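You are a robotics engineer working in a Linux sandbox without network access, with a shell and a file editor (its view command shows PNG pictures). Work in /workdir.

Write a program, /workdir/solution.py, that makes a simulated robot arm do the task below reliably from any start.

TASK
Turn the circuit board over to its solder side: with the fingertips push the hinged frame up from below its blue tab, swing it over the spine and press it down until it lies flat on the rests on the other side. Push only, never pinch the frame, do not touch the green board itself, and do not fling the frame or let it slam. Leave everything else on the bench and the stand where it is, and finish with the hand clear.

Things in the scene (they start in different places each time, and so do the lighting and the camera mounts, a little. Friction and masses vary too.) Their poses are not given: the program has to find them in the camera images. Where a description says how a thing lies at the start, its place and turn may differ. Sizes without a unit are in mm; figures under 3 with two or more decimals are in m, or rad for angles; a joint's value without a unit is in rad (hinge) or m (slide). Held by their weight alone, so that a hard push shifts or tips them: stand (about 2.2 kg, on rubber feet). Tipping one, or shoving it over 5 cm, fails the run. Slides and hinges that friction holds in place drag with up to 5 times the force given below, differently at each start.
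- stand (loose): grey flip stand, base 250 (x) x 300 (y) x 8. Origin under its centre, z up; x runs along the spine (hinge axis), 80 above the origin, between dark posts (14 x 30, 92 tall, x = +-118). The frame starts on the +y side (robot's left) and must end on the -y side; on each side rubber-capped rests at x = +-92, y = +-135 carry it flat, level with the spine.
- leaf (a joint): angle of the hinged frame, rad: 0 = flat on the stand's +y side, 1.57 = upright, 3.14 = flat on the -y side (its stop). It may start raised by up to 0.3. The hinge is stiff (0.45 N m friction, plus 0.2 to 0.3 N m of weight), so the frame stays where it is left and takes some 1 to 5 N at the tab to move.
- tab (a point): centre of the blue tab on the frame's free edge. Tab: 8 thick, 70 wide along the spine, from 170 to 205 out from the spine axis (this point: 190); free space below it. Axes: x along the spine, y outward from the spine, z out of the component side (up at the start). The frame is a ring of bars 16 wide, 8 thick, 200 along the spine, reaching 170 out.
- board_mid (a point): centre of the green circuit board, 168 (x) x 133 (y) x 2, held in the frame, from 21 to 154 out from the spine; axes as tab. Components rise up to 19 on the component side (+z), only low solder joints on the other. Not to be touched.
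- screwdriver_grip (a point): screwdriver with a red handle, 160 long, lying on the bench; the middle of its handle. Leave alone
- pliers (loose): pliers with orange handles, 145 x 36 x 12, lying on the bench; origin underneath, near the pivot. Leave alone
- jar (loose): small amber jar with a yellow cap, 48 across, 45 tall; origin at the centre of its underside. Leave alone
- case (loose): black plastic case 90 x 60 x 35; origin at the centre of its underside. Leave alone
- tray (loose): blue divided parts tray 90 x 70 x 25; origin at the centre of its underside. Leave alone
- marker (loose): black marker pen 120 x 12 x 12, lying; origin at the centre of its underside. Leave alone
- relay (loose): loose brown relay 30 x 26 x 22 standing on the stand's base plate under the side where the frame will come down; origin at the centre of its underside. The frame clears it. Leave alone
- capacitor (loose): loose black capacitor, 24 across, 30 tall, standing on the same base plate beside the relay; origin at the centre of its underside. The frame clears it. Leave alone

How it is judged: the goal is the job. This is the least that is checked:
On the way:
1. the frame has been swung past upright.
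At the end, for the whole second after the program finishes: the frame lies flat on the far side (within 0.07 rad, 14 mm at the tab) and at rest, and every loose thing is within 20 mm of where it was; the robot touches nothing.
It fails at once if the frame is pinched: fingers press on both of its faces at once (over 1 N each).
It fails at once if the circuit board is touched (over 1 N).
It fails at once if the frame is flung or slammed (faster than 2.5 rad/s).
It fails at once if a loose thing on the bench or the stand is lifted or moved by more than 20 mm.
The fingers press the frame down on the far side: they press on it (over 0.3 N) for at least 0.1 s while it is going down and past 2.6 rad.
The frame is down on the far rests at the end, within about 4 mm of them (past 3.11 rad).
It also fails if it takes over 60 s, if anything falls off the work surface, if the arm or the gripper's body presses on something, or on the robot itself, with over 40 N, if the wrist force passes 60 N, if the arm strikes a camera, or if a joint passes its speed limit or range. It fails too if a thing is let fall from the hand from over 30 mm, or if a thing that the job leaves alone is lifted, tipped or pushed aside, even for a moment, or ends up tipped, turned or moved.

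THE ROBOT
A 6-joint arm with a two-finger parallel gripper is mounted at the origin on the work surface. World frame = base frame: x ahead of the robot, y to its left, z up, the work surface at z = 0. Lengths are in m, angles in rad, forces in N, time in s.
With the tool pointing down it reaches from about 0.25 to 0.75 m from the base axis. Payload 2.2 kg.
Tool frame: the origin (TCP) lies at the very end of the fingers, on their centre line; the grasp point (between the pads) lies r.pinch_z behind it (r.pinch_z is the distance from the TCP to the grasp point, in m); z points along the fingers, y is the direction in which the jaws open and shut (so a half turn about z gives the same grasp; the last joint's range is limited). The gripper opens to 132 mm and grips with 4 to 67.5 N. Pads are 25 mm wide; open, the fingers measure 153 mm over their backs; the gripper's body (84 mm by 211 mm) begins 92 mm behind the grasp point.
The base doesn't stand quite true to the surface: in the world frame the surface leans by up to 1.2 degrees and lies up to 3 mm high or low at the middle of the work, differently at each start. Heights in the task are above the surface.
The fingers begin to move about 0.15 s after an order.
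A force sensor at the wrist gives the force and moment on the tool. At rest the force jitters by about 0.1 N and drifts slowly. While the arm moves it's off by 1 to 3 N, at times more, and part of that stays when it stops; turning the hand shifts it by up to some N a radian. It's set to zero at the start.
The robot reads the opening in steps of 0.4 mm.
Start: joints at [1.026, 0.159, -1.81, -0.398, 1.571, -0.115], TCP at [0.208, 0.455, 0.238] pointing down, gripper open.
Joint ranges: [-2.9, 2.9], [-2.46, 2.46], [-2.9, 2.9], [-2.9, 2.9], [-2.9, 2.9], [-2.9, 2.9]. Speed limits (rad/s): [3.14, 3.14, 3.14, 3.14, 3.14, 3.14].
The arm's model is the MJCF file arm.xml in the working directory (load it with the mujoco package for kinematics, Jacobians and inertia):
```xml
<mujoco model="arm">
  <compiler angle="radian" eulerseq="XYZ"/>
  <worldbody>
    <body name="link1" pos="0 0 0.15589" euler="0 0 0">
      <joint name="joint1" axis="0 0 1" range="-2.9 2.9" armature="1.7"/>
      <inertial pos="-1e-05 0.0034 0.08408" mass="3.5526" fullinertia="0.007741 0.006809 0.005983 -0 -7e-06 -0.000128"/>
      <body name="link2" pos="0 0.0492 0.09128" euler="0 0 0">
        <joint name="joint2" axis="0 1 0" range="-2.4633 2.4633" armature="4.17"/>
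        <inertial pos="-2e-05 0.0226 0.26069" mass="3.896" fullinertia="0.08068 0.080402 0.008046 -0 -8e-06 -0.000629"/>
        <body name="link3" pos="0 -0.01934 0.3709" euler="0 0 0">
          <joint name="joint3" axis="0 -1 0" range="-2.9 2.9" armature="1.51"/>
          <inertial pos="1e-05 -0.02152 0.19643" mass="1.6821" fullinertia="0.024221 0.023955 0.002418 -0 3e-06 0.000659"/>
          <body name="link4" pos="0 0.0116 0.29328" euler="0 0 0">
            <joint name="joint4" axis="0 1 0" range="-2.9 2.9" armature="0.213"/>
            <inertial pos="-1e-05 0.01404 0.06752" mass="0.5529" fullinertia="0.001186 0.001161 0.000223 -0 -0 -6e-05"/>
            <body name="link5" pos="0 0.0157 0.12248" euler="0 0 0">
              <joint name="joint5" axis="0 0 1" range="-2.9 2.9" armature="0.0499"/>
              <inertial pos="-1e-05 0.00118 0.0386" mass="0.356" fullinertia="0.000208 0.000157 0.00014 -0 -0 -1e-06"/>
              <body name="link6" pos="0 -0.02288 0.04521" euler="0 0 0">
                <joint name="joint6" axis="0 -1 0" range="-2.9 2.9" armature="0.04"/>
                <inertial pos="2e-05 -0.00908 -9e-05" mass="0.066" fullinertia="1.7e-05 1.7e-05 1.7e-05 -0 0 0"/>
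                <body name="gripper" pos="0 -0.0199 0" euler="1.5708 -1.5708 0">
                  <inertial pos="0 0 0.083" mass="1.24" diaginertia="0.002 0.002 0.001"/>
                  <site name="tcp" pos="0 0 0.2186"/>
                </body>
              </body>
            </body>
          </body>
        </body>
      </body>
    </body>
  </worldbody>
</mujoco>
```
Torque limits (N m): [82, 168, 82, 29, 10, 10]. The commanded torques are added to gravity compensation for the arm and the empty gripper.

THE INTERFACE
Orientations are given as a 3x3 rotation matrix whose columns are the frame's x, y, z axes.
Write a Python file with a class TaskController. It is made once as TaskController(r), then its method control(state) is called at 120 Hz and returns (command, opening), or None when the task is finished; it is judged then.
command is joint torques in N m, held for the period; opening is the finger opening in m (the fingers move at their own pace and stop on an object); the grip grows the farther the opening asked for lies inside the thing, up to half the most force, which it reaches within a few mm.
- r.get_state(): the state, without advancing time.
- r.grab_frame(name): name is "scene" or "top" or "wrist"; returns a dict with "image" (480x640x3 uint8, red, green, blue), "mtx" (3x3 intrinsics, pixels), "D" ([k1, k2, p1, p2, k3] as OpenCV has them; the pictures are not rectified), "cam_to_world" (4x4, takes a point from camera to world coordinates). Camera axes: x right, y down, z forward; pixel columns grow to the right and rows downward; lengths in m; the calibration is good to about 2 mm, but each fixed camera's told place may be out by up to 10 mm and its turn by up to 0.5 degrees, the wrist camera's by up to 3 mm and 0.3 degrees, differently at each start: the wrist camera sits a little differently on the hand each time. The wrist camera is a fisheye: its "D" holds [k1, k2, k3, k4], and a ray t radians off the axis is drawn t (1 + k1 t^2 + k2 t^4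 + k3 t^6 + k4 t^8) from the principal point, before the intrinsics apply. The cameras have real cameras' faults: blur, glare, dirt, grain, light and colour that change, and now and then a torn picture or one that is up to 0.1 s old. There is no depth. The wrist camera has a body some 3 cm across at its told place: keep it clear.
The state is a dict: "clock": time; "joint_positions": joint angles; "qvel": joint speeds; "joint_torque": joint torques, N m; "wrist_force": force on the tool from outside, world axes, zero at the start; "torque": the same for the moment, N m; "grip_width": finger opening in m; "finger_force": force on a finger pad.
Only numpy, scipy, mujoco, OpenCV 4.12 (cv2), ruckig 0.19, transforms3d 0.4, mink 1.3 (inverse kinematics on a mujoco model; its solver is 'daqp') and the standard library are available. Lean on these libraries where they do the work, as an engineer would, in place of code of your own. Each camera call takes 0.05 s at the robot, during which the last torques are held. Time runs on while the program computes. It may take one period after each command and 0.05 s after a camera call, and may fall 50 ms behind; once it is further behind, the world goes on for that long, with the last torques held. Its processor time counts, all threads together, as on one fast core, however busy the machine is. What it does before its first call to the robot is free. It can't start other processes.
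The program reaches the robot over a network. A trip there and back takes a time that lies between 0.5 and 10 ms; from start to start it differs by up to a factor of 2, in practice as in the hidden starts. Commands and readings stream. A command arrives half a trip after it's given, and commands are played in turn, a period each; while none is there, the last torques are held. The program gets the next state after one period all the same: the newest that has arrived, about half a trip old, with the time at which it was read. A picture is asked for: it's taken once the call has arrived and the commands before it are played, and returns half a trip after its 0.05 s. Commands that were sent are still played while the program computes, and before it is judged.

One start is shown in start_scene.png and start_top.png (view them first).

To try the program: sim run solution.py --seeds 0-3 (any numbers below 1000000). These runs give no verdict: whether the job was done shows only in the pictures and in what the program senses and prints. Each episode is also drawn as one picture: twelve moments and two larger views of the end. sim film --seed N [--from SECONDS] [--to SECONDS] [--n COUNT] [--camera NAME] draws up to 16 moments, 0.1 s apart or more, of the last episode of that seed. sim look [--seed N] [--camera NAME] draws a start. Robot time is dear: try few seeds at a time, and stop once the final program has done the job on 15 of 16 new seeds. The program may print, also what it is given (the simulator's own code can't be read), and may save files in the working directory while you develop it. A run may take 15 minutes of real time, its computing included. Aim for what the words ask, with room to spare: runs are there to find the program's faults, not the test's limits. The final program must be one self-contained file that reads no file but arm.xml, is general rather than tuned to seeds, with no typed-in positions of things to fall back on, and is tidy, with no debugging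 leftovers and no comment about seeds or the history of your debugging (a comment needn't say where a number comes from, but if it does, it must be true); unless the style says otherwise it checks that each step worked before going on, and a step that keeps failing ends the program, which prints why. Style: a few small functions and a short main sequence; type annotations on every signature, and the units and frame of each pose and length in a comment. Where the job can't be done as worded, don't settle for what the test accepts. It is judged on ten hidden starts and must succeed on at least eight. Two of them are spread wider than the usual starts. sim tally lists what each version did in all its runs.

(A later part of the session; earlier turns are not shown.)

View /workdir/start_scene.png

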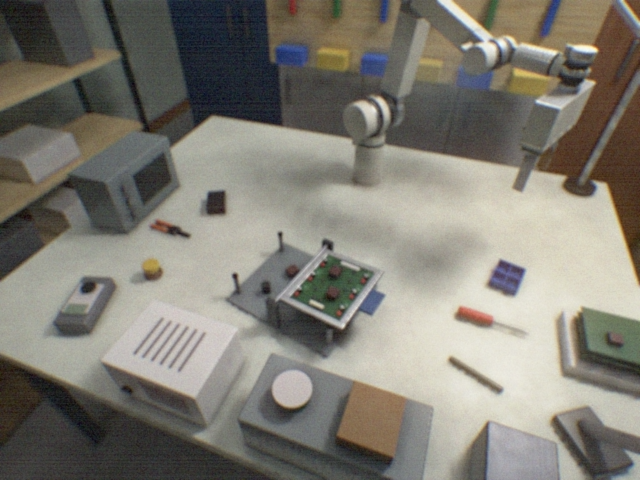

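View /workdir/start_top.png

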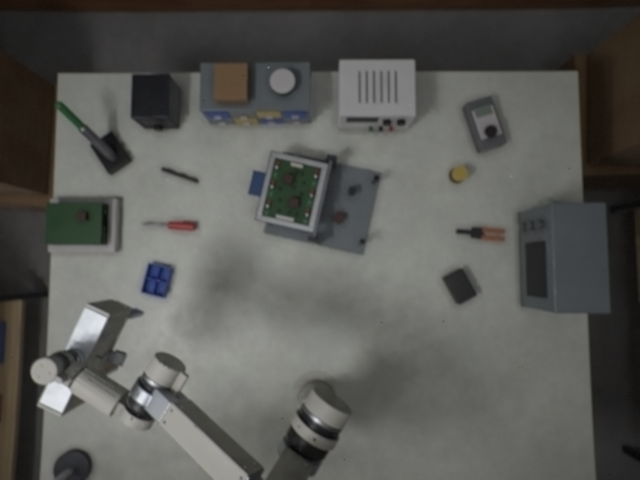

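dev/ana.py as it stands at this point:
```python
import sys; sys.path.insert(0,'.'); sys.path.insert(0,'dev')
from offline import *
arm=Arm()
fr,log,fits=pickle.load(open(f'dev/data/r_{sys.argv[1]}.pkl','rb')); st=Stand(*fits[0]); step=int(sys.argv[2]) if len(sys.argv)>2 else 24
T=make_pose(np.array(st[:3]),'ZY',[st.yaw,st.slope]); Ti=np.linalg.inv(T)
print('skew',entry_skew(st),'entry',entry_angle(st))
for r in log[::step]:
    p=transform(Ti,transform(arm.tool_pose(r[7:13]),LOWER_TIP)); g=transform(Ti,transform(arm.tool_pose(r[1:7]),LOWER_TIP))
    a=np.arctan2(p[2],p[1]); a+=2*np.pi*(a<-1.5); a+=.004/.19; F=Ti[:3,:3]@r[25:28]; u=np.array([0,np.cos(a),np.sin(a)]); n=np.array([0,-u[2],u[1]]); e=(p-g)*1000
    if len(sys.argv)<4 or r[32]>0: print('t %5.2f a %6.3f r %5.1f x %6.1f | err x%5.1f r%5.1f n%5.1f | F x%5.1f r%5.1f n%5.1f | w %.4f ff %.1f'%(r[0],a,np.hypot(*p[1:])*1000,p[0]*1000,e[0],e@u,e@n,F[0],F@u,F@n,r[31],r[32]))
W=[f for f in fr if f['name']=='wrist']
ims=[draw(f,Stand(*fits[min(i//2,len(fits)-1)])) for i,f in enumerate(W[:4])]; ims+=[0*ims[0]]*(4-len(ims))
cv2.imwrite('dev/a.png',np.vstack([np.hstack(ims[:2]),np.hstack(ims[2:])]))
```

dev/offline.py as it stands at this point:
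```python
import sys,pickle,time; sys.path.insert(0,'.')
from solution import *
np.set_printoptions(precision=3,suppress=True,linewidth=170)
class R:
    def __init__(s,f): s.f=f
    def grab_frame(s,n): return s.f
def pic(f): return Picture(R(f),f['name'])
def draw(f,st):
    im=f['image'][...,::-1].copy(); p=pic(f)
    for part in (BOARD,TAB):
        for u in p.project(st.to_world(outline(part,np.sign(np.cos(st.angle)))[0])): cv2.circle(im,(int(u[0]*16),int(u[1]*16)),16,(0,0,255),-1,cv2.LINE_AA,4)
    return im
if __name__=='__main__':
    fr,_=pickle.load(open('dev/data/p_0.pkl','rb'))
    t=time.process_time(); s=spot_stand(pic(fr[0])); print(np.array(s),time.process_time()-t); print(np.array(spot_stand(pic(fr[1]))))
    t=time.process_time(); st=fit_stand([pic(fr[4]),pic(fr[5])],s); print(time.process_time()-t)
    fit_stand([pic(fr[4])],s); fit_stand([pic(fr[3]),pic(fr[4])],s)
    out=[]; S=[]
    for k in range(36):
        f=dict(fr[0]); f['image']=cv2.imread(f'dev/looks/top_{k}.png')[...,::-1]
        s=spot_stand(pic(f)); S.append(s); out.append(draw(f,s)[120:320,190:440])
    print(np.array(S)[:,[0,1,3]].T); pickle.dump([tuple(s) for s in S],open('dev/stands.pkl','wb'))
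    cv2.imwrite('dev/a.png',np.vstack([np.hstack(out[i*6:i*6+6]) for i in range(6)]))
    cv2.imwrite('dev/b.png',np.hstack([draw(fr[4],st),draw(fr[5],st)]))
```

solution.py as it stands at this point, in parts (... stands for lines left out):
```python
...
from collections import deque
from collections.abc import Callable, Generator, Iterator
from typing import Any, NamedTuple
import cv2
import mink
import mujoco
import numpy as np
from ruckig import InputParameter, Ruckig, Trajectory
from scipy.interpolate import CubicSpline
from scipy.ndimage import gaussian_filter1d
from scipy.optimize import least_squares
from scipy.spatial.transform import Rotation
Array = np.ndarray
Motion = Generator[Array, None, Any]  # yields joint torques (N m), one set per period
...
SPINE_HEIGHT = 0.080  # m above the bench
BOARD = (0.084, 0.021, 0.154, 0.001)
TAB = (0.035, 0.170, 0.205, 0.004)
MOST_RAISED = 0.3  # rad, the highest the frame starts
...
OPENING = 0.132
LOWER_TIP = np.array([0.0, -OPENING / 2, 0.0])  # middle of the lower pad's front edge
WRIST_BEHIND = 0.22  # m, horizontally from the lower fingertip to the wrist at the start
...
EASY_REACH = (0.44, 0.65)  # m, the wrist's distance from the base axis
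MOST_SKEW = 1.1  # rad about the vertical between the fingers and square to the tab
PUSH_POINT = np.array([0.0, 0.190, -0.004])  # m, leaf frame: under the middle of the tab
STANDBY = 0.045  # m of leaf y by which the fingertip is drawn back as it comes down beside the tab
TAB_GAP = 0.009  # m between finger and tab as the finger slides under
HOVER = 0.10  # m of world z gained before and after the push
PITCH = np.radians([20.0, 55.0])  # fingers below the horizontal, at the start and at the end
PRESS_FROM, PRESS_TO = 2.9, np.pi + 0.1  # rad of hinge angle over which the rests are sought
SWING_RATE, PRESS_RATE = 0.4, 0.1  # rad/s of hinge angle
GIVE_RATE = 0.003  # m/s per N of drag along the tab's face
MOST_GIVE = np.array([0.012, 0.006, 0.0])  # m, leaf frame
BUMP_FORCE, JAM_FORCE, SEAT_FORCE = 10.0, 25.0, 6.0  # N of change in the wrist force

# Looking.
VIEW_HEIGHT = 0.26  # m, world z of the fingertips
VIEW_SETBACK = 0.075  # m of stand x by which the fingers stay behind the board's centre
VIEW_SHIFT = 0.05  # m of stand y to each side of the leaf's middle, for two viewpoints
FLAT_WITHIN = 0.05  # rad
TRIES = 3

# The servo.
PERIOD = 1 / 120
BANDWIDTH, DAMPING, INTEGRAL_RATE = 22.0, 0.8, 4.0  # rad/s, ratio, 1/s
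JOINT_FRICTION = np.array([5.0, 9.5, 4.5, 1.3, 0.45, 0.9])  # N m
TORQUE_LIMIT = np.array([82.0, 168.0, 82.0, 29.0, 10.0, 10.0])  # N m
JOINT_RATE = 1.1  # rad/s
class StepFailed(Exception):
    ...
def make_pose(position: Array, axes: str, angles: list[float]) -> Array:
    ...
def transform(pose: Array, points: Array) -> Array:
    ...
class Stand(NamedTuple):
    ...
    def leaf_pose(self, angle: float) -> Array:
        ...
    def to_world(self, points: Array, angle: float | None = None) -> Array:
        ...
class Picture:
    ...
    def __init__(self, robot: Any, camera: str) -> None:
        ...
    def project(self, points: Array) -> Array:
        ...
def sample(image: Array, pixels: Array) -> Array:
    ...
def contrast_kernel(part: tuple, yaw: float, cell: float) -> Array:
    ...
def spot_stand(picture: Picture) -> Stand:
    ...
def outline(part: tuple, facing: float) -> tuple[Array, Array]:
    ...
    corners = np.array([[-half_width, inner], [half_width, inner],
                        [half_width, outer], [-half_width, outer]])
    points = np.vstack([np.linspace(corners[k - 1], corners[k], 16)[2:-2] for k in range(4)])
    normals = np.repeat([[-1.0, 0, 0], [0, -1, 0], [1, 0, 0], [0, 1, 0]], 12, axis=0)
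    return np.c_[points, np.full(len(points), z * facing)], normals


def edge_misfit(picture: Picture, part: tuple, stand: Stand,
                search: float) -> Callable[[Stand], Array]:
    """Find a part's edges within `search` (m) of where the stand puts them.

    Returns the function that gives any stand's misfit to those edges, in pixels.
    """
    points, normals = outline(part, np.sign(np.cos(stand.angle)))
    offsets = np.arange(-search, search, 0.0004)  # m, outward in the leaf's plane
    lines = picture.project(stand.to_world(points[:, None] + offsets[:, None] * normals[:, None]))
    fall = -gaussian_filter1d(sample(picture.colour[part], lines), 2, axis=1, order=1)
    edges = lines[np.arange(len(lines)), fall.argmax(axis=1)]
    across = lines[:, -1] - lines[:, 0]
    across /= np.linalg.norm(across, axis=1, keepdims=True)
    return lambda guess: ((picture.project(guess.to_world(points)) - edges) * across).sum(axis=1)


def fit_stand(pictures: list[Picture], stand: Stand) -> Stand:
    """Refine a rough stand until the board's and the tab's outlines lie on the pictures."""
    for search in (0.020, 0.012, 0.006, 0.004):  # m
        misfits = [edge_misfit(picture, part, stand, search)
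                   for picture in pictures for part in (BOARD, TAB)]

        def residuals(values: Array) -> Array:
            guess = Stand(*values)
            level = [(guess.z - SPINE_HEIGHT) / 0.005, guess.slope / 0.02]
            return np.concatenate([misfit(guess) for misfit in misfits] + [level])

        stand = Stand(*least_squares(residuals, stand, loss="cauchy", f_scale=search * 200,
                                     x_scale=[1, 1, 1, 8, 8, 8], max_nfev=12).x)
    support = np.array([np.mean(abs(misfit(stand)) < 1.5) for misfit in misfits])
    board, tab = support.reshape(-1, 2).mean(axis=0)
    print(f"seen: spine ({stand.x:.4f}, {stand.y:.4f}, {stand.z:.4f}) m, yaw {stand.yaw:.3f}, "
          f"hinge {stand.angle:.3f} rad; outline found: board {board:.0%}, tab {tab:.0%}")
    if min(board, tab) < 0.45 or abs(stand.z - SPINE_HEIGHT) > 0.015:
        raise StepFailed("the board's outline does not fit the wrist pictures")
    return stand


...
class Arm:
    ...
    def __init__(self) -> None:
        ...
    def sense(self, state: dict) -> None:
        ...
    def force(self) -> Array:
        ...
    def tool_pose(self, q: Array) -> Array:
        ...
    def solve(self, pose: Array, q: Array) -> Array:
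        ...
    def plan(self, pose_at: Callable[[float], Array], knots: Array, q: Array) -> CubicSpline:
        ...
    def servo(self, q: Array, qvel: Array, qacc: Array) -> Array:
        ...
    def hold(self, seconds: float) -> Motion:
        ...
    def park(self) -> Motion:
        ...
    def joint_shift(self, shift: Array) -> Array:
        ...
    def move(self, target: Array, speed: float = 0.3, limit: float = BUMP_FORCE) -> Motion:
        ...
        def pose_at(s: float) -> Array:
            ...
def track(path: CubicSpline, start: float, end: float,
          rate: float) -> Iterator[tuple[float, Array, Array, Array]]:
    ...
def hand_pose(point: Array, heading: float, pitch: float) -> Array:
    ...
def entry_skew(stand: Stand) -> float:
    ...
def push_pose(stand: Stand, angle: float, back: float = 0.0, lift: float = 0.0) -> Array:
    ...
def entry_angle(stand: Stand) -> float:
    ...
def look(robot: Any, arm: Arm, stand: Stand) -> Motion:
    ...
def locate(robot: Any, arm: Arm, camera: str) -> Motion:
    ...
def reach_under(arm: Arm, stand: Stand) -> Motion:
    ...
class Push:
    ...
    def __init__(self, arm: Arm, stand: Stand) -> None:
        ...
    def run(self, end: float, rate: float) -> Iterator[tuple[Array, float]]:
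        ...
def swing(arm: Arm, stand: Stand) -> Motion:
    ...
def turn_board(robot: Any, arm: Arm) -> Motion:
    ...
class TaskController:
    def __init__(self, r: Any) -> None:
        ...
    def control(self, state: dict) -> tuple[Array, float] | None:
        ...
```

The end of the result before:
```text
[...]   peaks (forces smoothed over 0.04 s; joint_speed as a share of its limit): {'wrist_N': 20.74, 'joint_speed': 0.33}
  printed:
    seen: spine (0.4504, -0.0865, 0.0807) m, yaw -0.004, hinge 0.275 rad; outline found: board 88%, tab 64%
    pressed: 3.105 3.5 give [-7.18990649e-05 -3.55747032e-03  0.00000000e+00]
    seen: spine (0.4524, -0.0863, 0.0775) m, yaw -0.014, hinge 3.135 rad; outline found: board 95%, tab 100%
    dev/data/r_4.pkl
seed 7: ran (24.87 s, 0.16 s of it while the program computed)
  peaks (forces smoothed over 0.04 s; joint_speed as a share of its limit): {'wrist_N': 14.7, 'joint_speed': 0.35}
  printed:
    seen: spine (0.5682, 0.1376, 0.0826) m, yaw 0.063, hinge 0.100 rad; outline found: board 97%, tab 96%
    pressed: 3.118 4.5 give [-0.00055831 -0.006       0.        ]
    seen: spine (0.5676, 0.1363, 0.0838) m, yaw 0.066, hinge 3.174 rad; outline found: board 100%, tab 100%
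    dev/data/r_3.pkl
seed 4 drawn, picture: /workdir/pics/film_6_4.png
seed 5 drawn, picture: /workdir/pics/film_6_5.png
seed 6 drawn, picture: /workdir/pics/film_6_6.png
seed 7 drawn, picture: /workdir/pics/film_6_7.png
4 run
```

```bash
cd /workdir; for k in 5 4 3; do python dev/ana.py $k 36 c; cp dev/a.png dev/a$k.png; done; python dev/ana.py 2 3600 c
```

View /workdir/dev/a.png

View /workdir/pics/film_6_4.png

```text
skew 1.1 entry 0.019221038338838092
t 12.02 a  0.164 r 190.3 x   -0.4 | err x -1.7 r  0.9 n -5.5 | F x -0.9 r -1.0 n -7.4 | w 0.1323 ff 3.0
t 12.32 a  0.295 r 189.4 x   -0.5 | err x -1.1 r  1.0 n -3.3 | F x -2.2 r -0.0 n -7.6 | w 0.1323 ff 3.2
t 12.62 a  0.428 r 188.3 x   -0.6 | err x -0.2 r  0.7 n -0.9 | F x -3.3 r  0.3 n -8.2 | w 0.1323 ff 3.3
t 12.92 a  0.558 r 187.6 x   -0.9 | err x  1.0 r  1.9 n  1.1 | F x -1.1 r -2.5 n -7.8 | w 0.1323 ff 3.2
t 13.22 a  0.676 r 186.7 x   -0.9 | err x  0.3 r  0.9 n  0.8 | F x  0.1 r  4.6 n -9.8 | w 0.1319 ff 3.4
t 13.52 a  0.795 r 186.4 x   -0.8 | err x -0.3 r -1.2 n  0.5 | F x  0.9 r -0.9 n -8.3 | w 0.1323 ff 3.3
t 13.82 a  0.910 r 185.9 x   -0.4 | err x -0.5 r -0.3 n -0.3 | F x  0.2 r -2.1 n -8.4 | w 0.1323 ff 3.3
t 14.12 a  1.032 r 185.3 x   -0.1 | err x  0.1 r  0.1 n -0.0 | F x -0.6 r -1.7 n -9.5 | w 0.1323 ff 3.2
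t 14.42 a  1.153 r 184.6 x    0.3 | err x  0.4 r  0.6 n  0.2 | F x -0.4 r -1.2 n -8.3 | w 0.1323 ff 3.1
t 14.72 a  1.273 r 184.0 x    0.6 | err x  0.3 r  0.0 n  0.2 | F x -0.7 r -4.3 n -8.9 | w 0.1323 ff 3.0
t 15.02 a  1.390 r 183.5 x    1.0 | err x -0.4 r -0.6 n -0.3 | F x -0.1 r -5.7 n -8.1 | w 0.1323 ff 2.9
t 15.32 a  1.511 r 183.0 x    1.4 | err x -0.9 r -1.1 n -0.1 | F x -0.1 r -6.7 n -8.2 | w 0.1323 ff 2.8
t 15.62 a  1.624 r 184.2 x    1.9 | err x -0.4 r  0.1 n -1.4 | F x -1.8 r -6.4 n -7.5 | w 0.1323 ff 2.7
t 15.92 a  1.748 r 184.4 x    2.3 | err x  0.1 r  0.3 n -0.6 | F x -1.1 r -7.3 n -7.1 | w 0.1323 ff 2.6
t 16.22 a  1.876 r 185.0 x    2.3 | err x  0.3 r  1.0 n  0.7 | F x -0.9 r -6.8 n -6.6 | w 0.1323 ff 2.5
t 16.52 a  1.993 r 184.6 x    2.5 | err x  0.2 r  0.5 n  0.1 | F x -0.3 r -6.5 n -6.6 | w 0.1323 ff 2.5
t 16.82 a  2.113 r 184.1 x    2.7 | err x -0.5 r -0.0 n  0.1 | F x -1.9 r -5.5 n -7.1 | w 0.1323 ff 2.4
t 17.12 a  2.232 r 184.2 x    2.7 | err x -0.6 r  0.1 n -0.0 | F x -1.5 r -6.6 n -5.6 | w 0.1323 ff 2.3
t 17.42 a  2.353 r 184.2 x    2.8 | err x -0.5 r  0.1 n  0.3 | F x -0.7 r -6.2 n -5.8 | w 0.1323 ff 2.3
t 17.72 a  2.470 r 184.7 x    2.7 | err x -0.9 r  0.6 n -0.4 | F x -0.7 r -7.6 n -6.3 | w 0.1319 ff 2.3
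t 18.02 a  2.592 r 184.8 x    2.7 | err x -0.5 r  0.7 n  0.1 | F x -1.4 r -6.8 n -5.7 | w 0.1319 ff 2.2
t 18.32 a  2.712 r 185.0 x    2.8 | err x -0.4 r  0.9 n  0.1 | F x -1.6 r -6.1 n -3.6 | w 0.1319 ff 2.2
t 18.62 a  2.829 r 184.9 x    2.8 | err x -0.1 r  0.9 n -0.2 | F x -1.4 r -7.0 n -4.3 | w 0.1319 ff 2.1
t 18.92 a  2.896 r 185.0 x    2.9 | err x  0.5 r  0.9 n  0.1 | F x -2.1 r -5.6 n -4.1 | w 0.1319 ff 2.1
t 19.22 a  2.899 r 184.9 x    2.9 | err x  1.5 r  0.9 n -0.3 | F x -1.8 r -5.4 n -4.7 | w 0.1319 ff 2.1
t 19.52 a  2.912 r 185.0 x    2.8 | err x  0.9 r  0.9 n -0.5 | F x -0.6 r -6.1 n -4.5 | w 0.1319 ff 2.1
t 19.82 a  2.945 r 184.7 x    2.8 | err x  0.7 r  0.6 n  0.0 | F x -1.2 r -5.8 n -4.3 | w 0.1319 ff 2.1
t 20.12 a  2.975 r 184.4 x    2.8 | err x  0.6 r  0.3 n  0.0 | F x -1.5 r -5.9 n -4.3 | w 0.1319 ff 2.1
t 20.42 a  3.004 r 184.1 x    2.8 | err x  0.7 r  0.0 n  0.0 | F x -1.1 r -6.2 n -3.9 | w 0.1319 ff 2.1
t 20.72 a  3.034 r 184.0 x    2.9 | err x  0.9 r -0.1 n -0.1 | F x -1.2 r -6.2 n -3.9 | w 0.1319 ff 2.1
t 21.02 a  3.063 r 183.8 x    2.9 | err x  0.8 r -0.3 n -0.3 | F x -0.5 r -6.6 n -4.0 | w 0.1319 ff 2.1
t 21.32 a  3.067 r 183.6 x    3.1 | err x  1.1 r -0.4 n -0.8 | F x -2.8 r -6.0 n-13.5 | w 0.1319 ff 6.8
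skew 0.0 entry 0.19865522801010768
t 10.79 a  0.258 r 189.6 x   -0.9 | err x -1.0 r  0.2 n -0.5 | F x  1.2 r -2.9 n  0.4 | w 0.1319 ff 0.1
t 11.09 a  0.372 r 189.7 x   -1.1 | err x -1.3 r  0.8 n -1.3 | F x  1.1 r -2.7 n -4.8 | w 0.1323 ff 3.3
t 11.39 a  0.486 r 189.8 x   -1.3 | err x -2.5 r  0.6 n -2.4 | F x  0.8 r -0.1 n -5.7 | w 0.1323 ff 3.4
t 11.69 a  0.610 r 189.9 x   -1.4 | err x -2.4 r  0.1 n -1.6 | F x  1.4 r -1.1 n -5.2 | w 0.1323 ff 3.4
t 11.99 a  0.733 r 190.1 x   -1.5 | err x -1.5 r -0.1 n -1.1 | F x -1.4 r -1.6 n -4.2 | w 0.1323 ff 3.3
t 12.29 a  0.859 r 190.2 x   -1.7 | err x -0.1 r  0.1 n  0.1 | F x  0.1 r -2.0 n -3.6 | w 0.1323 ff 3.2
t 12.59 a  0.978 r 190.3 x   -1.9 | err x  0.2 r  0.3 n -0.1 | F x  1.3 r -0.9 n -3.2 | w 0.1323 ff 3.2
t 12.89 a  1.100 r 190.4 x   -2.1 | err x  0.6 r  0.4 n  0.2 | F x  0.7 r -0.7 n -4.3 | w 0.1323 ff 3.1
t 13.19 a  1.228 r 190.4 x   -2.2 | err x  0.2 r  0.5 n  1.7 | F x  0.6 r -1.3 n -4.4 | w 0.1319 ff 3.0
t 13.49 a  1.352 r 190.4 x   -2.4 | err x  0.8 r  1.3 n  2.5 | F x  0.7 r -0.1 n -4.1 | w 0.1319 ff 2.9
t 13.79 a  1.464 r 190.3 x   -2.5 | err x  0.4 r  0.9 n  1.1 | F x  1.6 r  1.4 n -2.5 | w 0.1319 ff 2.8
t 14.09 a  1.580 r 190.2 x   -2.6 | err x -0.0 r  0.4 n  0.3 | F x  0.7 r  0.5 n -3.2 | w 0.1319 ff 2.7
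t 14.39 a  1.698 r 190.2 x   -2.6 | err x -0.2 r -0.1 n -0.1 | F x  0.5 r  0.2 n -2.6 | w 0.1319 ff 2.6
t 14.69 a  1.821 r 190.1 x   -2.6 | err x -0.5 r  0.5 n  0.4 | F x  1.4 r  0.5 n -2.7 | w 0.1319 ff 2.5
t 14.99 a  1.942 r 189.9 x   -2.6 | err x -0.1 r  0.9 n  0.6 | F x  0.5 r  1.2 n -2.8 | w 0.1319 ff 2.4
t 15.29 a  2.061 r 189.7 x   -2.6 | err x -0.3 r  1.0 n  0.4 | F x  0.7 r  1.2 n -2.5 | w 0.1319 ff 2.3
t 15.59 a  2.181 r 189.5 x   -2.6 | err x -0.2 r  1.0 n  0.4 | F x  1.4 r  1.0 n -2.7 | w 0.1319 ff 2.2
t 15.89 a  2.300 r 189.2 x   -2.6 | err x -0.4 r  0.6 n  0.3 | F x  0.8 r  1.1 n -1.8 | w 0.1319 ff 2.1
t 16.19 a  2.419 r 189.0 x   -2.5 | err x -0.0 r  0.2 n  0.0 | F x  1.1 r  2.5 n -2.3 | w 0.1319 ff 2.1
t 16.49 a  2.539 r 188.6 x   -2.4 | err x -0.2 r  0.1 n  0.0 | F x  1.6 r  0.7 n -3.1 | w 0.1319 ff 2.1
t 16.79 a  2.659 r 188.3 x   -2.2 | err x -0.4 r  0.2 n  0.2 | F x  0.7 r  1.2 n -2.9 | w 0.1319 ff 2.0
t 17.09 a  2.778 r 187.8 x   -2.1 | err x  0.0 r  0.3 n -0.1 | F x  0.6 r  1.4 n -4.3 | w 0.1319 ff 2.0
t 17.39 a  2.877 r 187.3 x   -2.1 | err x  0.2 r  0.6 n -0.2 | F x  1.5 r  0.7 n -2.9 | w 0.1319 ff 1.9
t 17.69 a  2.898 r 187.0 x   -1.9 | err x  0.6 r  0.3 n -0.4 | F x -0.3 r  3.0 n -2.9 | w 0.1319 ff 1.8
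t 17.99 a  2.903 r 187.2 x   -2.1 | err x  0.6 r  0.3 n -0.4 | F x  1.9 r  0.8 n -3.8 | w 0.1319 ff 1.9
t 18.29 a  2.933 r 186.9 x   -2.0 | err x -0.5 r  0.3 n  0.2 | F x  2.0 r  2.4 n -3.4 | w 0.1319 ff 1.9
t 18.59 a  2.964 r 186.7 x   -1.9 | err x -1.4 r  0.1 n  0.5 | F x  2.4 r  2.1 n -3.6 | w 0.1319 ff 1.9
t 18.89 a  2.996 r 186.6 x   -1.8 | err x -1.7 r  0.2 n  0.8 | F x -0.1 r  1.5 n -3.3 | w 0.1319 ff 1.9
t 19.19 a  3.018 r 186.6 x   -1.4 | err x  0.7 r  1.4 n -0.6 | F x -0.7 r  1.3 n -3.6 | w 0.1319 ff 1.9
t 19.49 a  3.044 r 186.3 x   -1.5 | err x  0.4 r  0.7 n -1.3 | F x  1.9 r  2.9 n -3.8 | w 0.1319 ff 1.9
t 19.79 a  3.083 r 186.1 x   -1.5 | err x -0.7 r -0.4 n  0.3 | F x  2.6 r  3.2 n -3.4 | w 0.1319 ff 1.9
t 20.09 a  3.108 r 186.2 x   -1.1 | err x -1.0 r -0.3 n  0.7 | F x -7.6 r -5.5 n-17.3 | w 0.1319 ff 8.7
skew 0.78 entry -0.014902600176949249
t  9.66 a  0.111 r 191.1 x   -1.0 | err x -1.4 r  1.6 n -5.8 | F x -2.0 r -0.4 n -6.6 | w 0.1323 ff 2.5
t  9.96 a  0.246 r 190.0 x   -1.5 | err x -0.8 r  1.5 n -3.0 | F x -1.7 r -0.0 n -5.8 | w 0.1323 ff 3.0
t 10.26 a  0.380 r 189.2 x   -1.9 | err x  0.5 r  1.0 n -0.4 | F x -2.9 r -0.1 n -7.2 | w 0.1323 ff 3.0
t 10.56 a  0.504 r 188.7 x   -2.3 | err x  0.8 r  1.8 n  0.4 | F x -0.3 r  0.8 n -5.9 | w 0.1323 ff 3.2
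t 10.86 a  0.619 r 186.9 x   -3.5 | err x -1.1 r -1.4 n -0.4 | F x -0.1 r  1.2 n -6.5 | w 0.1323 ff 3.3
t 11.16 a  0.736 r 186.6 x   -3.4 | err x -1.0 r -1.0 n -1.0 | F x -2.4 r -1.7 n -7.6 | w 0.1323 ff 3.2
t 11.46 a  0.862 r 186.3 x   -3.5 | err x -0.0 r  0.3 n  0.1 | F x -1.1 r -1.6 n -6.8 | w 0.1323 ff 3.2
t 11.76 a  0.983 r 185.8 x   -3.6 | err x  0.4 r  0.7 n  0.5 | F x -0.8 r -1.2 n -5.9 | w 0.1323 ff 3.1
t 12.06 a  1.103 r 185.2 x   -3.6 | err x  0.4 r  0.6 n  0.5 | F x -0.4 r -0.5 n -7.1 | w 0.1323 ff 3.1
t 12.36 a  1.222 r 184.8 x   -3.5 | err x -0.1 r  0.3 n  0.3 | F x -0.2 r -0.8 n -6.1 | w 0.1323 ff 3.0
t 12.66 a  1.343 r 184.3 x   -3.4 | err x -0.2 r  0.3 n  0.4 | F x -0.5 r -0.9 n -7.3 | w 0.1319 ff 2.9
t 12.96 a  1.462 r 184.0 x   -3.3 | err x -0.2 r  0.0 n  0.3 | F x -0.3 r -0.5 n -6.5 | w 0.1319 ff 2.8
t 13.26 a  1.583 r 183.8 x   -3.1 | err x -0.4 r -0.2 n  0.4 | F x  0.4 r -1.8 n -6.2 | w 0.1319 ff 2.8
t 13.56 a  1.704 r 183.7 x   -2.8 | err x -0.2 r -0.3 n  0.6 | F x -0.9 r -2.2 n -4.3 | w 0.1319 ff 2.7
t 13.86 a  1.811 r 183.7 x   -2.6 | err x  0.5 r -0.3 n -1.7 | F x -1.9 r -3.8 n -5.0 | w 0.1323 ff 2.6
t 14.16 a  1.937 r 184.0 x   -2.8 | err x -0.9 r -0.0 n -0.8 | F x  0.3 r -3.9 n -5.4 | w 0.1323 ff 2.5
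t 14.46 a  2.063 r 184.0 x   -2.4 | err x -0.6 r -0.0 n  0.3 | F x -1.5 r -3.7 n -4.1 | w 0.1323 ff 2.5
t 14.76 a  2.181 r 184.2 x   -2.2 | err x -0.0 r  0.2 n  0.1 | F x -0.6 r -3.5 n -5.0 | w 0.1323 ff 2.4
t 15.06 a  2.301 r 184.5 x   -2.1 | err x  0.1 r  0.4 n  0.1 | F x  0.0 r -3.0 n -4.6 | w 0.1319 ff 2.3
t 15.36 a  2.422 r 184.8 x   -1.9 | err x -0.2 r  0.8 n  0.3 | F x -0.7 r -2.8 n -4.7 | w 0.1319 ff 2.3
t 15.66 a  2.541 r 185.1 x   -1.8 | err x  0.3 r  1.1 n -0.0 | F x -1.6 r -2.3 n -4.2 | w 0.1319 ff 2.3
t 15.96 a  2.662 r 185.4 x   -1.6 | err x  0.3 r  1.4 n  0.1 | F x -1.7 r -1.4 n -4.4 | w 0.1319 ff 2.3
t 16.26 a  2.779 r 185.1 x   -1.5 | err x  0.2 r  1.0 n -0.3 | F x  0.2 r -2.8 n -4.3 | w 0.1319 ff 2.2
t 16.56 a  2.879 r 184.7 x   -1.2 | err x -0.1 r  0.7 n  0.1 | F x -0.5 r -2.1 n -4.5 | w 0.1319 ff 2.2
t 16.86 a  2.898 r 184.6 x   -1.1 | err x  0.4 r  0.6 n -0.2 | F x -1.5 r -1.3 n -3.7 | w 0.1319 ff 1.9
t 17.16 a  2.902 r 184.6 x   -1.2 | err x  0.4 r  0.6 n -0.8 | F x -0.0 r -2.1 n -5.2 | w 0.1319 ff 2.2
t 17.46 a  2.933 r 184.5 x   -1.1 | err x  0.0 r  0.5 n  0.3 | F x -0.9 r -2.0 n -3.8 | w 0.1319 ff 2.2
t 17.76 a  2.962 r 184.3 x   -1.0 | err x  0.0 r  0.3 n  0.1 | F x -1.0 r -2.4 n -4.5 | w 0.1319 ff 2.2
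t 18.06 a  2.992 r 184.2 x   -1.0 | err x  0.2 r  0.2 n -0.0 | F x -0.9 r -2.4 n -4.7 | w 0.1319 ff 2.2
t 18.36 a  3.021 r 184.1 x   -0.9 | err x  0.4 r  0.0 n -0.1 | F x -1.1 r -3.0 n -4.6 | w 0.1319 ff 2.2
t 18.66 a  3.051 r 183.9 x   -0.9 | err x  0.4 r -0.1 n -0.1 | F x -0.0 r -3.1 n -4.0 | w 0.1319 ff 2.1
t 18.96 a  3.081 r 183.8 x   -0.7 | err x  0.0 r -0.3 n -0.1 | F x -0.6 r -3.1 n -4.5 | w 0.1319 ff 2.1
t 19.26 a  3.113 r 183.9 x   -0.6 | err x -0.3 r -0.1 n  0.1 | F x -0.8 r -2.8 n -4.8 | w 0.1319 ff 2.1
t 19.56 a  3.116 r 183.9 x   -0.4 | err x  0.1 r -0.1 n -0.3 | F x -4.3 r -5.9 n-13.1 | w 0.1319 ff 6.3
Traceback (most recent call last):
  File "/workdir/dev/ana.py", line 4, in <module>
    fr,log,fits=pickle.load(open(f'dev/data/r_{sys.argv[1]}.pkl','rb')); st=Stand(*fits[0]); step=int(sys.argv[2]) if len(sys.argv)>2 else 24
                                                                                   ~~~~^^^
IndexError: list index out of range
```

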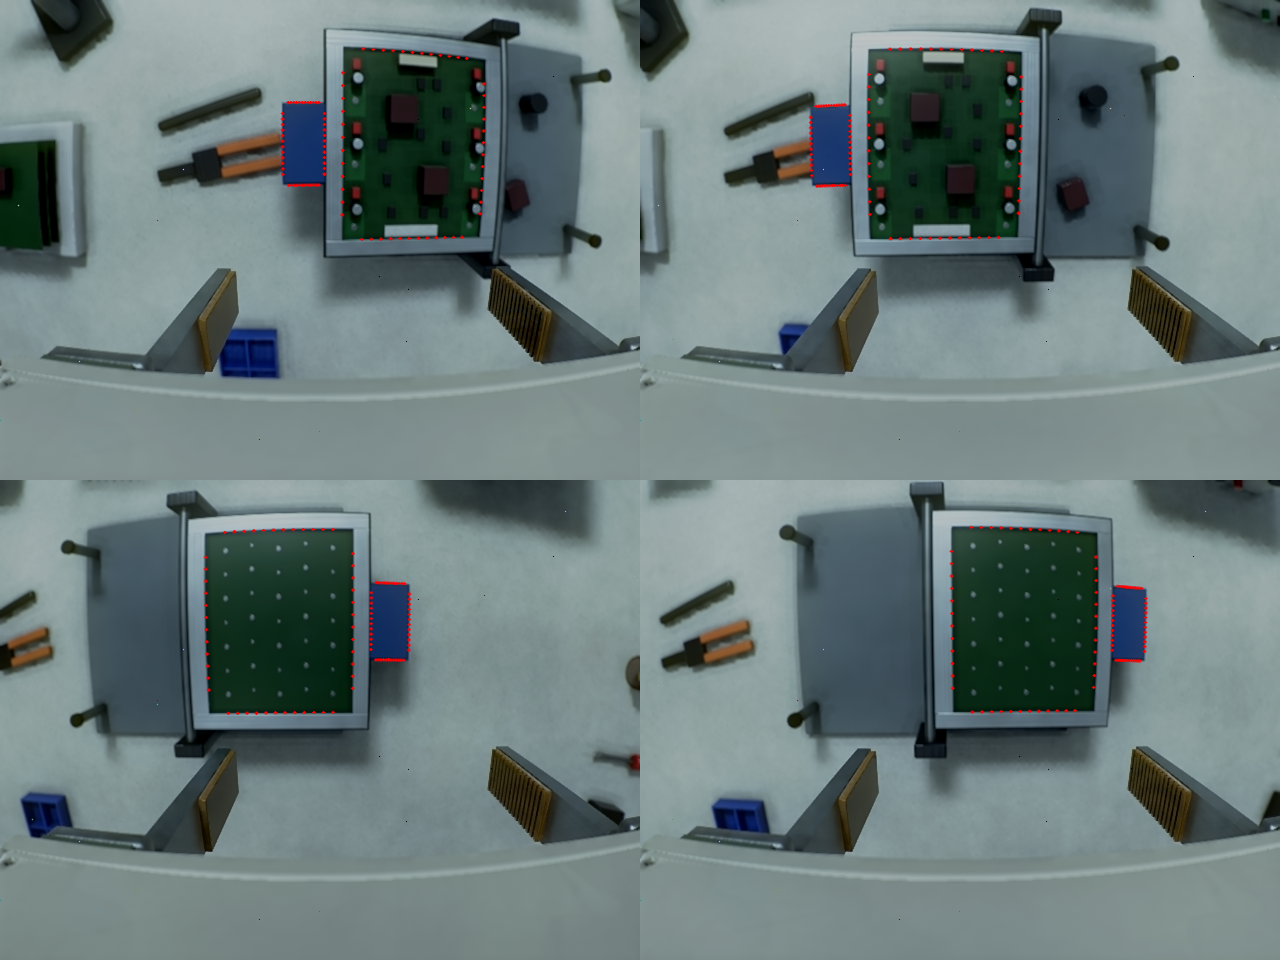

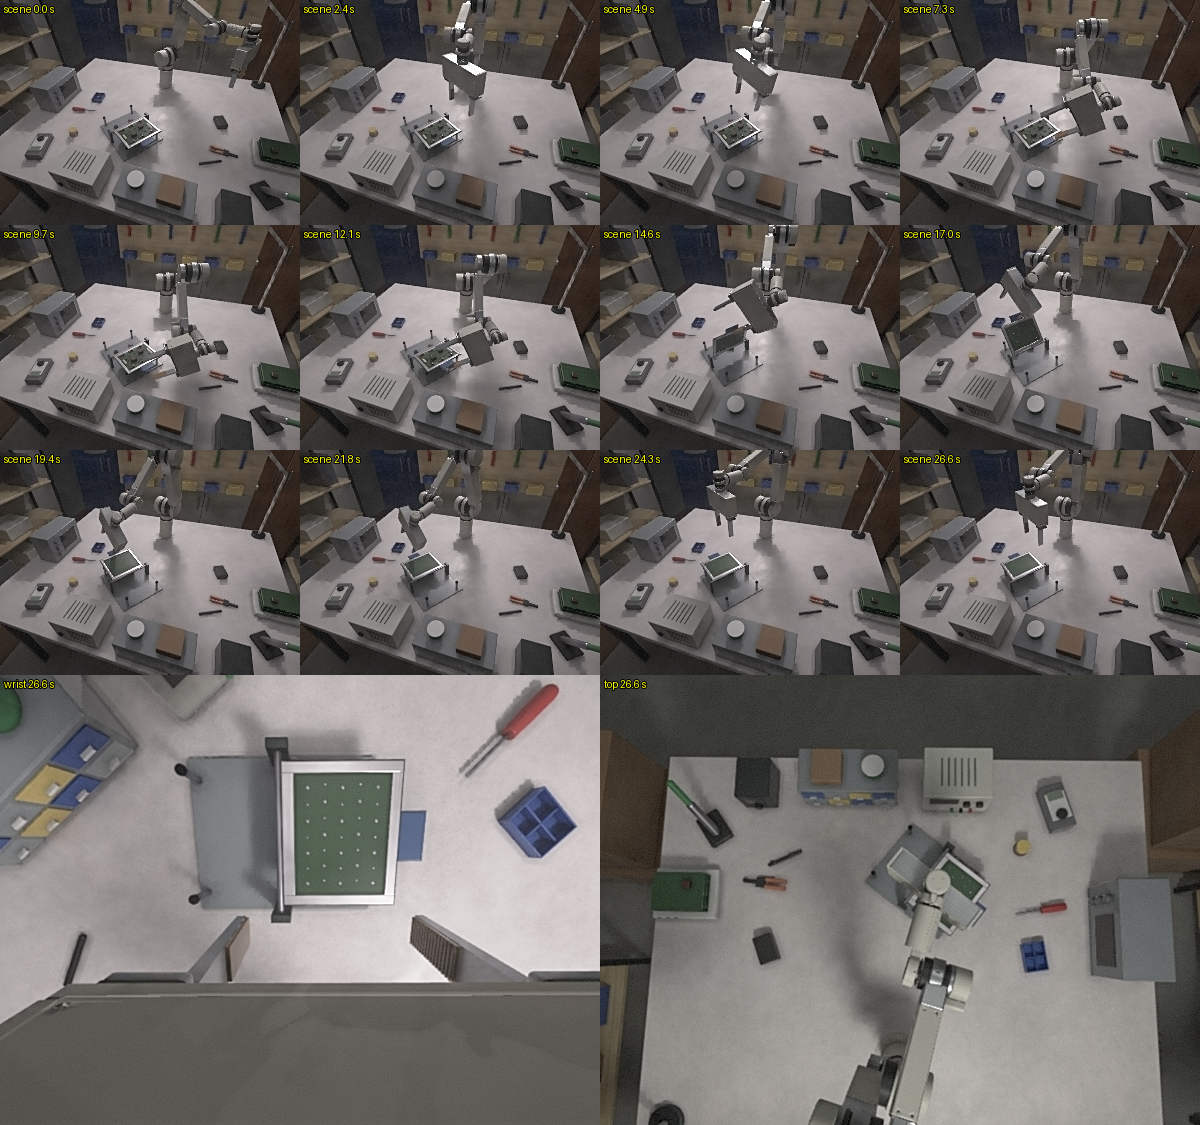

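```bash
cd /workdir; cat > dev/vis.py <<'E'
import sys; sys.path.insert(0,'.'); sys.path.insert(0,'dev')
from offline import *
fr,log,fits=pickle.load(open(f'dev/data/r_{sys.argv[1]}.pkl','rb'))
s=spot_stand(pic(fr[0])); print(np.array(s)); st=Stand(0.5188,-0.0750,0.0613,-0.050,0,0.142)
P=[pic(f) for f in fr[1:3]]
g=lambda p:cv2.cvtColor(np.clip(p.colour[BOARD]*500+80,0,255).astype(np.uint8),cv2.COLOR_GRAY2BGR)[:320]
cv2.imwrite('dev/a.png',np.vstack([np.hstack([draw(f,s)[:320] for f in fr[1:3]]),np.hstack([draw(f,st)[:320] for f in fr[1:3]]),np.hstack([g(p) for p in P])]))
E
python dev/vis.py 2
```

View /workdir/dev/a.png

```text
[ 0.518 -0.079  0.08   0.     0.     0.15 ]
```

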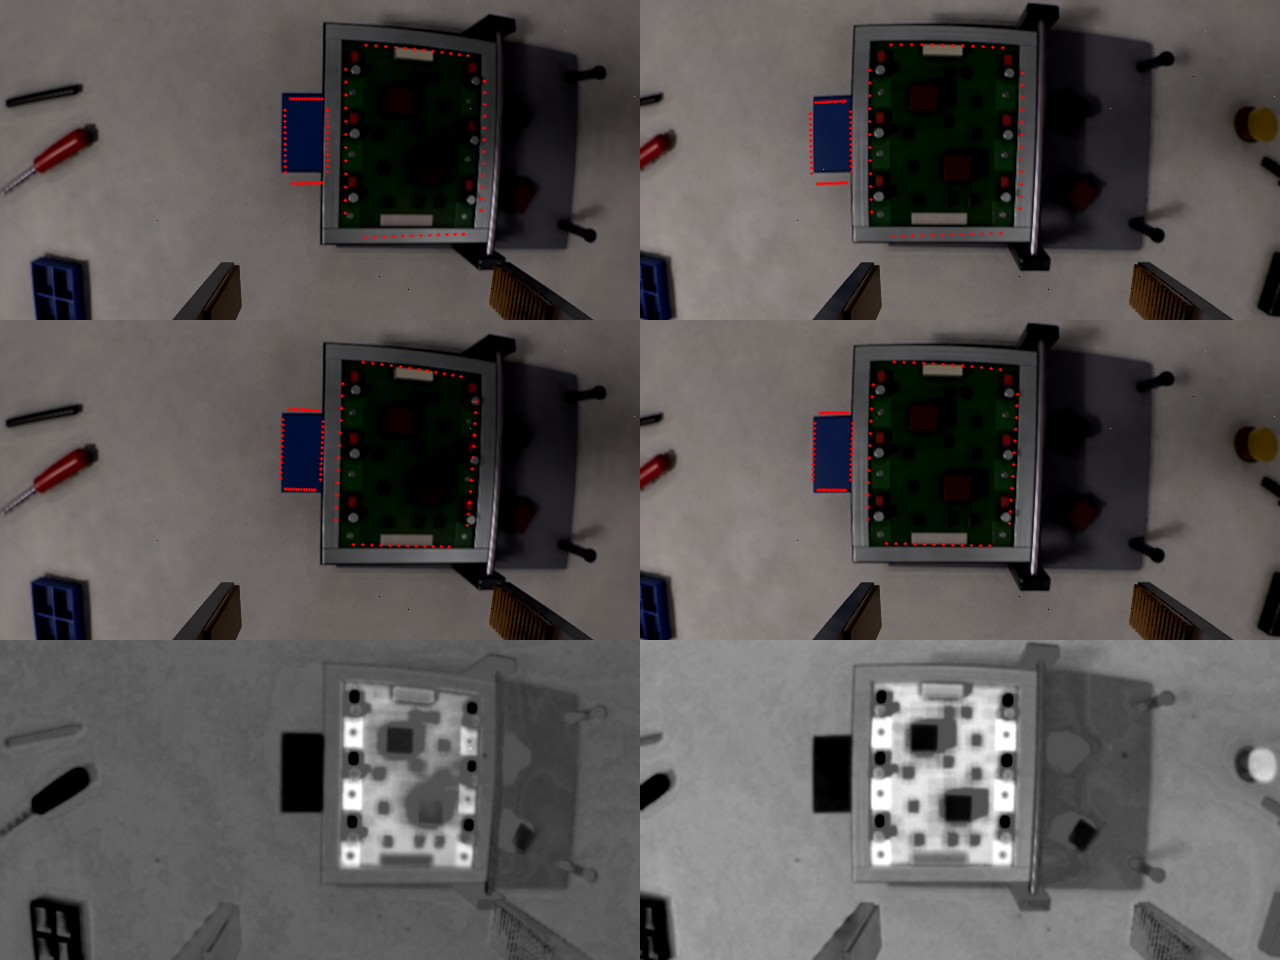

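```bash
cd /workdir; python - <<'E'
s=open('solution.py').read()
def rep(a,b):
    global s
    assert a in s,a
    s=s.replace(a,b)
def between(a,b,new):
    global s
    i=s.index(a); j=s.index(b,i); s=s[:i]+new+s[j:]
between('def edge_misfit','def fit_stand','''def straight_edge(profiles: Array) -> Array:
    """Index in each of a side's outward colour profiles of the line where the colour ends."""
    outermost = np.maximum.accumulate(profiles[:, ::-1], axis=1)[:, ::-1]
    fall = np.sqrt(-gaussian_filter1d(outermost, 2, axis=1, order=1).clip(None, 0))
    count, length = fall.shape
    leans = np.linspace(-0.15, 0.15, 15)[:, None] * np.linspace(-length, length, count)
    lines = (np.arange(length)[:, None, None] + leans).reshape(-1, count)
    lines = lines.round().astype(int).clip(0, length - 1)
    line = lines[fall[np.arange(count), lines].sum(axis=1).argmax()]
    return np.where(abs(np.arange(length) - line[:, None]) <= EDGE_SLACK, fall, -1).argmax(axis=1)


def edge_misfit(picture: Picture, part: tuple, stand: Stand,
                search: float) -> Callable[[Stand], Array]:
    """Find a part's edges within `search` (m) of where the stand puts them.

    Returns the function that gives any stand's misfit to those edges, in pixels.
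    """
    points, normals = outline(part, np.sign(np.cos(stand.angle)))
    offsets = np.arange(-search, search, 0.0004)  # m, outward in the leaf's plane
    lines = picture.project(stand.to_world(points[:, None] + offsets[:, None] * normals[:, None]))
    profiles = sample(picture.colour[part], lines).clip(0)
    found = np.concatenate([straight_edge(side) for side in np.split(profiles, 4)])
    edges = lines[np.arange(len(lines)), found]
    across = lines[:, -1] - lines[:, 0]
    across /= np.linalg.norm(across, axis=1, keepdims=True)
    return lambda guess: ((picture.project(guess.to_world(points)) - edges) * across).sum(axis=1)


''')
rep('FLAT_WITHIN','EDGE_SLACK = 8  # samples of 0.4 mm by which an edge point may lie off its side\'s line\nFLAT_WITHIN')
rep('(0.020, 0.012, 0.006, 0.004)','(0.024, 0.016, 0.008, 0.006)')
open('solution.py','w').write(s)
E
cat > dev/stress.py <<'E'
import sys,io,contextlib,glob; sys.path.insert(0,'.'); sys.path.insert(0,'dev')
from offline import *
rng=np.random.default_rng(0)
def quiet(P,s):
    b=io.StringIO()
    with contextlib.redirect_stdout(b):
        try: r=fit_stand(P,s)
        except StepFailed: r=None
    return r,b.getvalue().strip()
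def spoil(f,mode):
    f=dict(f); im=f['image'].astype(float)
    if mode==1: im=im*.35+rng.normal(0,3,im.shape)
    if mode==2:
        y,x=np.mgrid[:480,:640]; g=np.exp(-((x-rng.uniform(200,450))**2+(y-rng.uniform(50,230))**2)/2/70**2)[...,None]*.95; im=im*(1-g)+230*g
    if mode==3: im=cv2.GaussianBlur(im,(0,0),2.5)+rng.normal(0,6,im.shape)
    f['image']=im.clip(0,255).astype(np.uint8); return f
for n in sorted(glob.glob('dev/data/r_*')):
    fr,log,fits=pickle.load(open(n,'rb')); W=[f for f in fr if f['name']=='wrist'][:2]
    ref,txt=quiet([pic(f) for f in W],spot_stand(pic(fr[0]))); print(n,txt); row=''
    for mode in range(4):
        errs=[];rej=0
        for k in range(int(sys.argv[1])):
            s=ref._replace(x=ref.x+rng.uniform(-.016,.016),y=ref.y+rng.uniform(-.016,.016),z=.08,yaw=ref.yaw+rng.uniform(-.08,.08),slope=0,angle=.15)
            r,t=quiet([pic(spoil(f,mode)) for f in W],s)
            if r is None: rej+=1
            else: errs.append(max(np.linalg.norm(r.to_world([0,y,0])-ref.to_world([0,y,0])) for y in (0,.19))*1000)
        row+=f'  mode{mode}: rej {rej} med {np.median(errs or [0]):.1f} max {max(errs or [0]):.1f}'
    print(row)
E
python dev/stress.py 12
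cat > dev/gap.py <<'E'
import sys,glob; sys.path.insert(0,'.'); sys.path.insert(0,'dev')
from offline import *
arm=Arm()
for n in sorted(glob.glob('dev/data/r_*'),key=lambda n:int(n[11:-4])):
    fr,log,fits=pickle.load(open(n,'rb'))
    if not fits or n.endswith('r_1.pkl'): continue
    st=Stand(*fits[0]); Ti=np.linalg.inv(st.leaf_pose(0))
    def ang(r):
        p=transform(Ti,transform(arm.tool_pose(r[7:13]),LOWER_TIP)); a=np.arctan2(p[2],p[1]); return a+2*np.pi*(a<-1.5)+.004/.19
    c=log[log[:,32]>.5]; A=np.array([ang(r) for r in c])
    print(n,'skew %.2f gap %.1f mm, end %.3f, ff max(<1.5) %.1f upright %.1f min %.1f endmax %.1f'%(entry_skew(st),(A[0]-entry_angle(st))*190,A.max(),c[A<1.5,32].max(),c[abs(A-1.57).argmin(),32],c[(A>.6)&(A<3),32].min(),c[:,32].max()),np.array(fits[-1])[:4]-np.array(fits[0])[:4])
E
python dev/gap.py
```

```text
dev/data/r_1.pkl seen: spine (0.5526, 0.0390, 0.0756) m, yaw 0.144, hinge 0.168 rad; outline found: board 86%, tab 85%
  mode0: rej 0 med 0.1 max 0.5  mode1: rej 2 med 2.0 max 3.3  mode2: rej 0 med 1.0 max 2.0  mode3: rej 3 med 2.7 max 5.0
dev/data/r_2.pkl seen: spine (0.5205, -0.0760, 0.0673) m, yaw -0.023, hinge 0.113 rad; outline found: board 53%, tab 93%
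  mode0: rej 0 med 0.3 max 0.6  mode1: rej 12 med 0.0 max 0.0  mode2: rej 2 med 1.4 max 2.5  mode3: rej 11 med 0.7 max 0.7
dev/data/r_3.pkl seen: spine (0.5679, 0.1375, 0.0822) m, yaw 0.060, hinge 0.095 rad; outline found: board 100%, tab 100%
  mode0: rej 0 med 0.1 max 0.1  mode1: rej 0 med 1.0 max 1.8  mode2: rej 2 med 1.6 max 15.7  mode3: rej 1 med 1.6 max 2.5
dev/data/r_4.pkl seen: spine (0.4504, -0.0866, 0.0811) m, yaw -0.003, hinge 0.267 rad; outline found: board 85%, tab 88%
  mode0: rej 0 med 0.1 max 0.2  mode1: rej 1 med 2.0 max 2.3  mode2: rej 0 med 0.5 max 3.0  mode3: rej 0 med 2.1 max 4.0
dev/data/r_5.pkl seen: spine (0.5573, -0.0772, 0.0752) m, yaw -0.655, hinge 0.138 rad; outline found: board 93%, tab 100%
  mode0: rej 0 med 0.1 max 0.2  mode1: rej 0 med 0.9 max 2.2  mode2: rej 0 med 1.0 max 4.3  mode3: rej 0 med 1.9 max 2.8
dev/data/r_3.pkl skew 0.78 gap 15.8 mm, end 3.116, ff max(<1.5) 3.3 upright 2.8 min 1.8 endmax 7.2 [-0.001 -0.001  0.001  0.004]
dev/data/r_4.pkl skew 0.00 gap 11.8 mm, end 3.108, ff max(<1.5) 3.5 upright 2.7 min 1.7 endmax 9.6 [ 0.002  0.    -0.003 -0.01 ]
dev/data/r_5.pkl skew 1.10 gap 18.4 mm, end 3.068, ff max(<1.5) 3.4 upright 2.8 min 2.0 endmax 7.9 [ 0.     0.    -0.001  0.002]
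```

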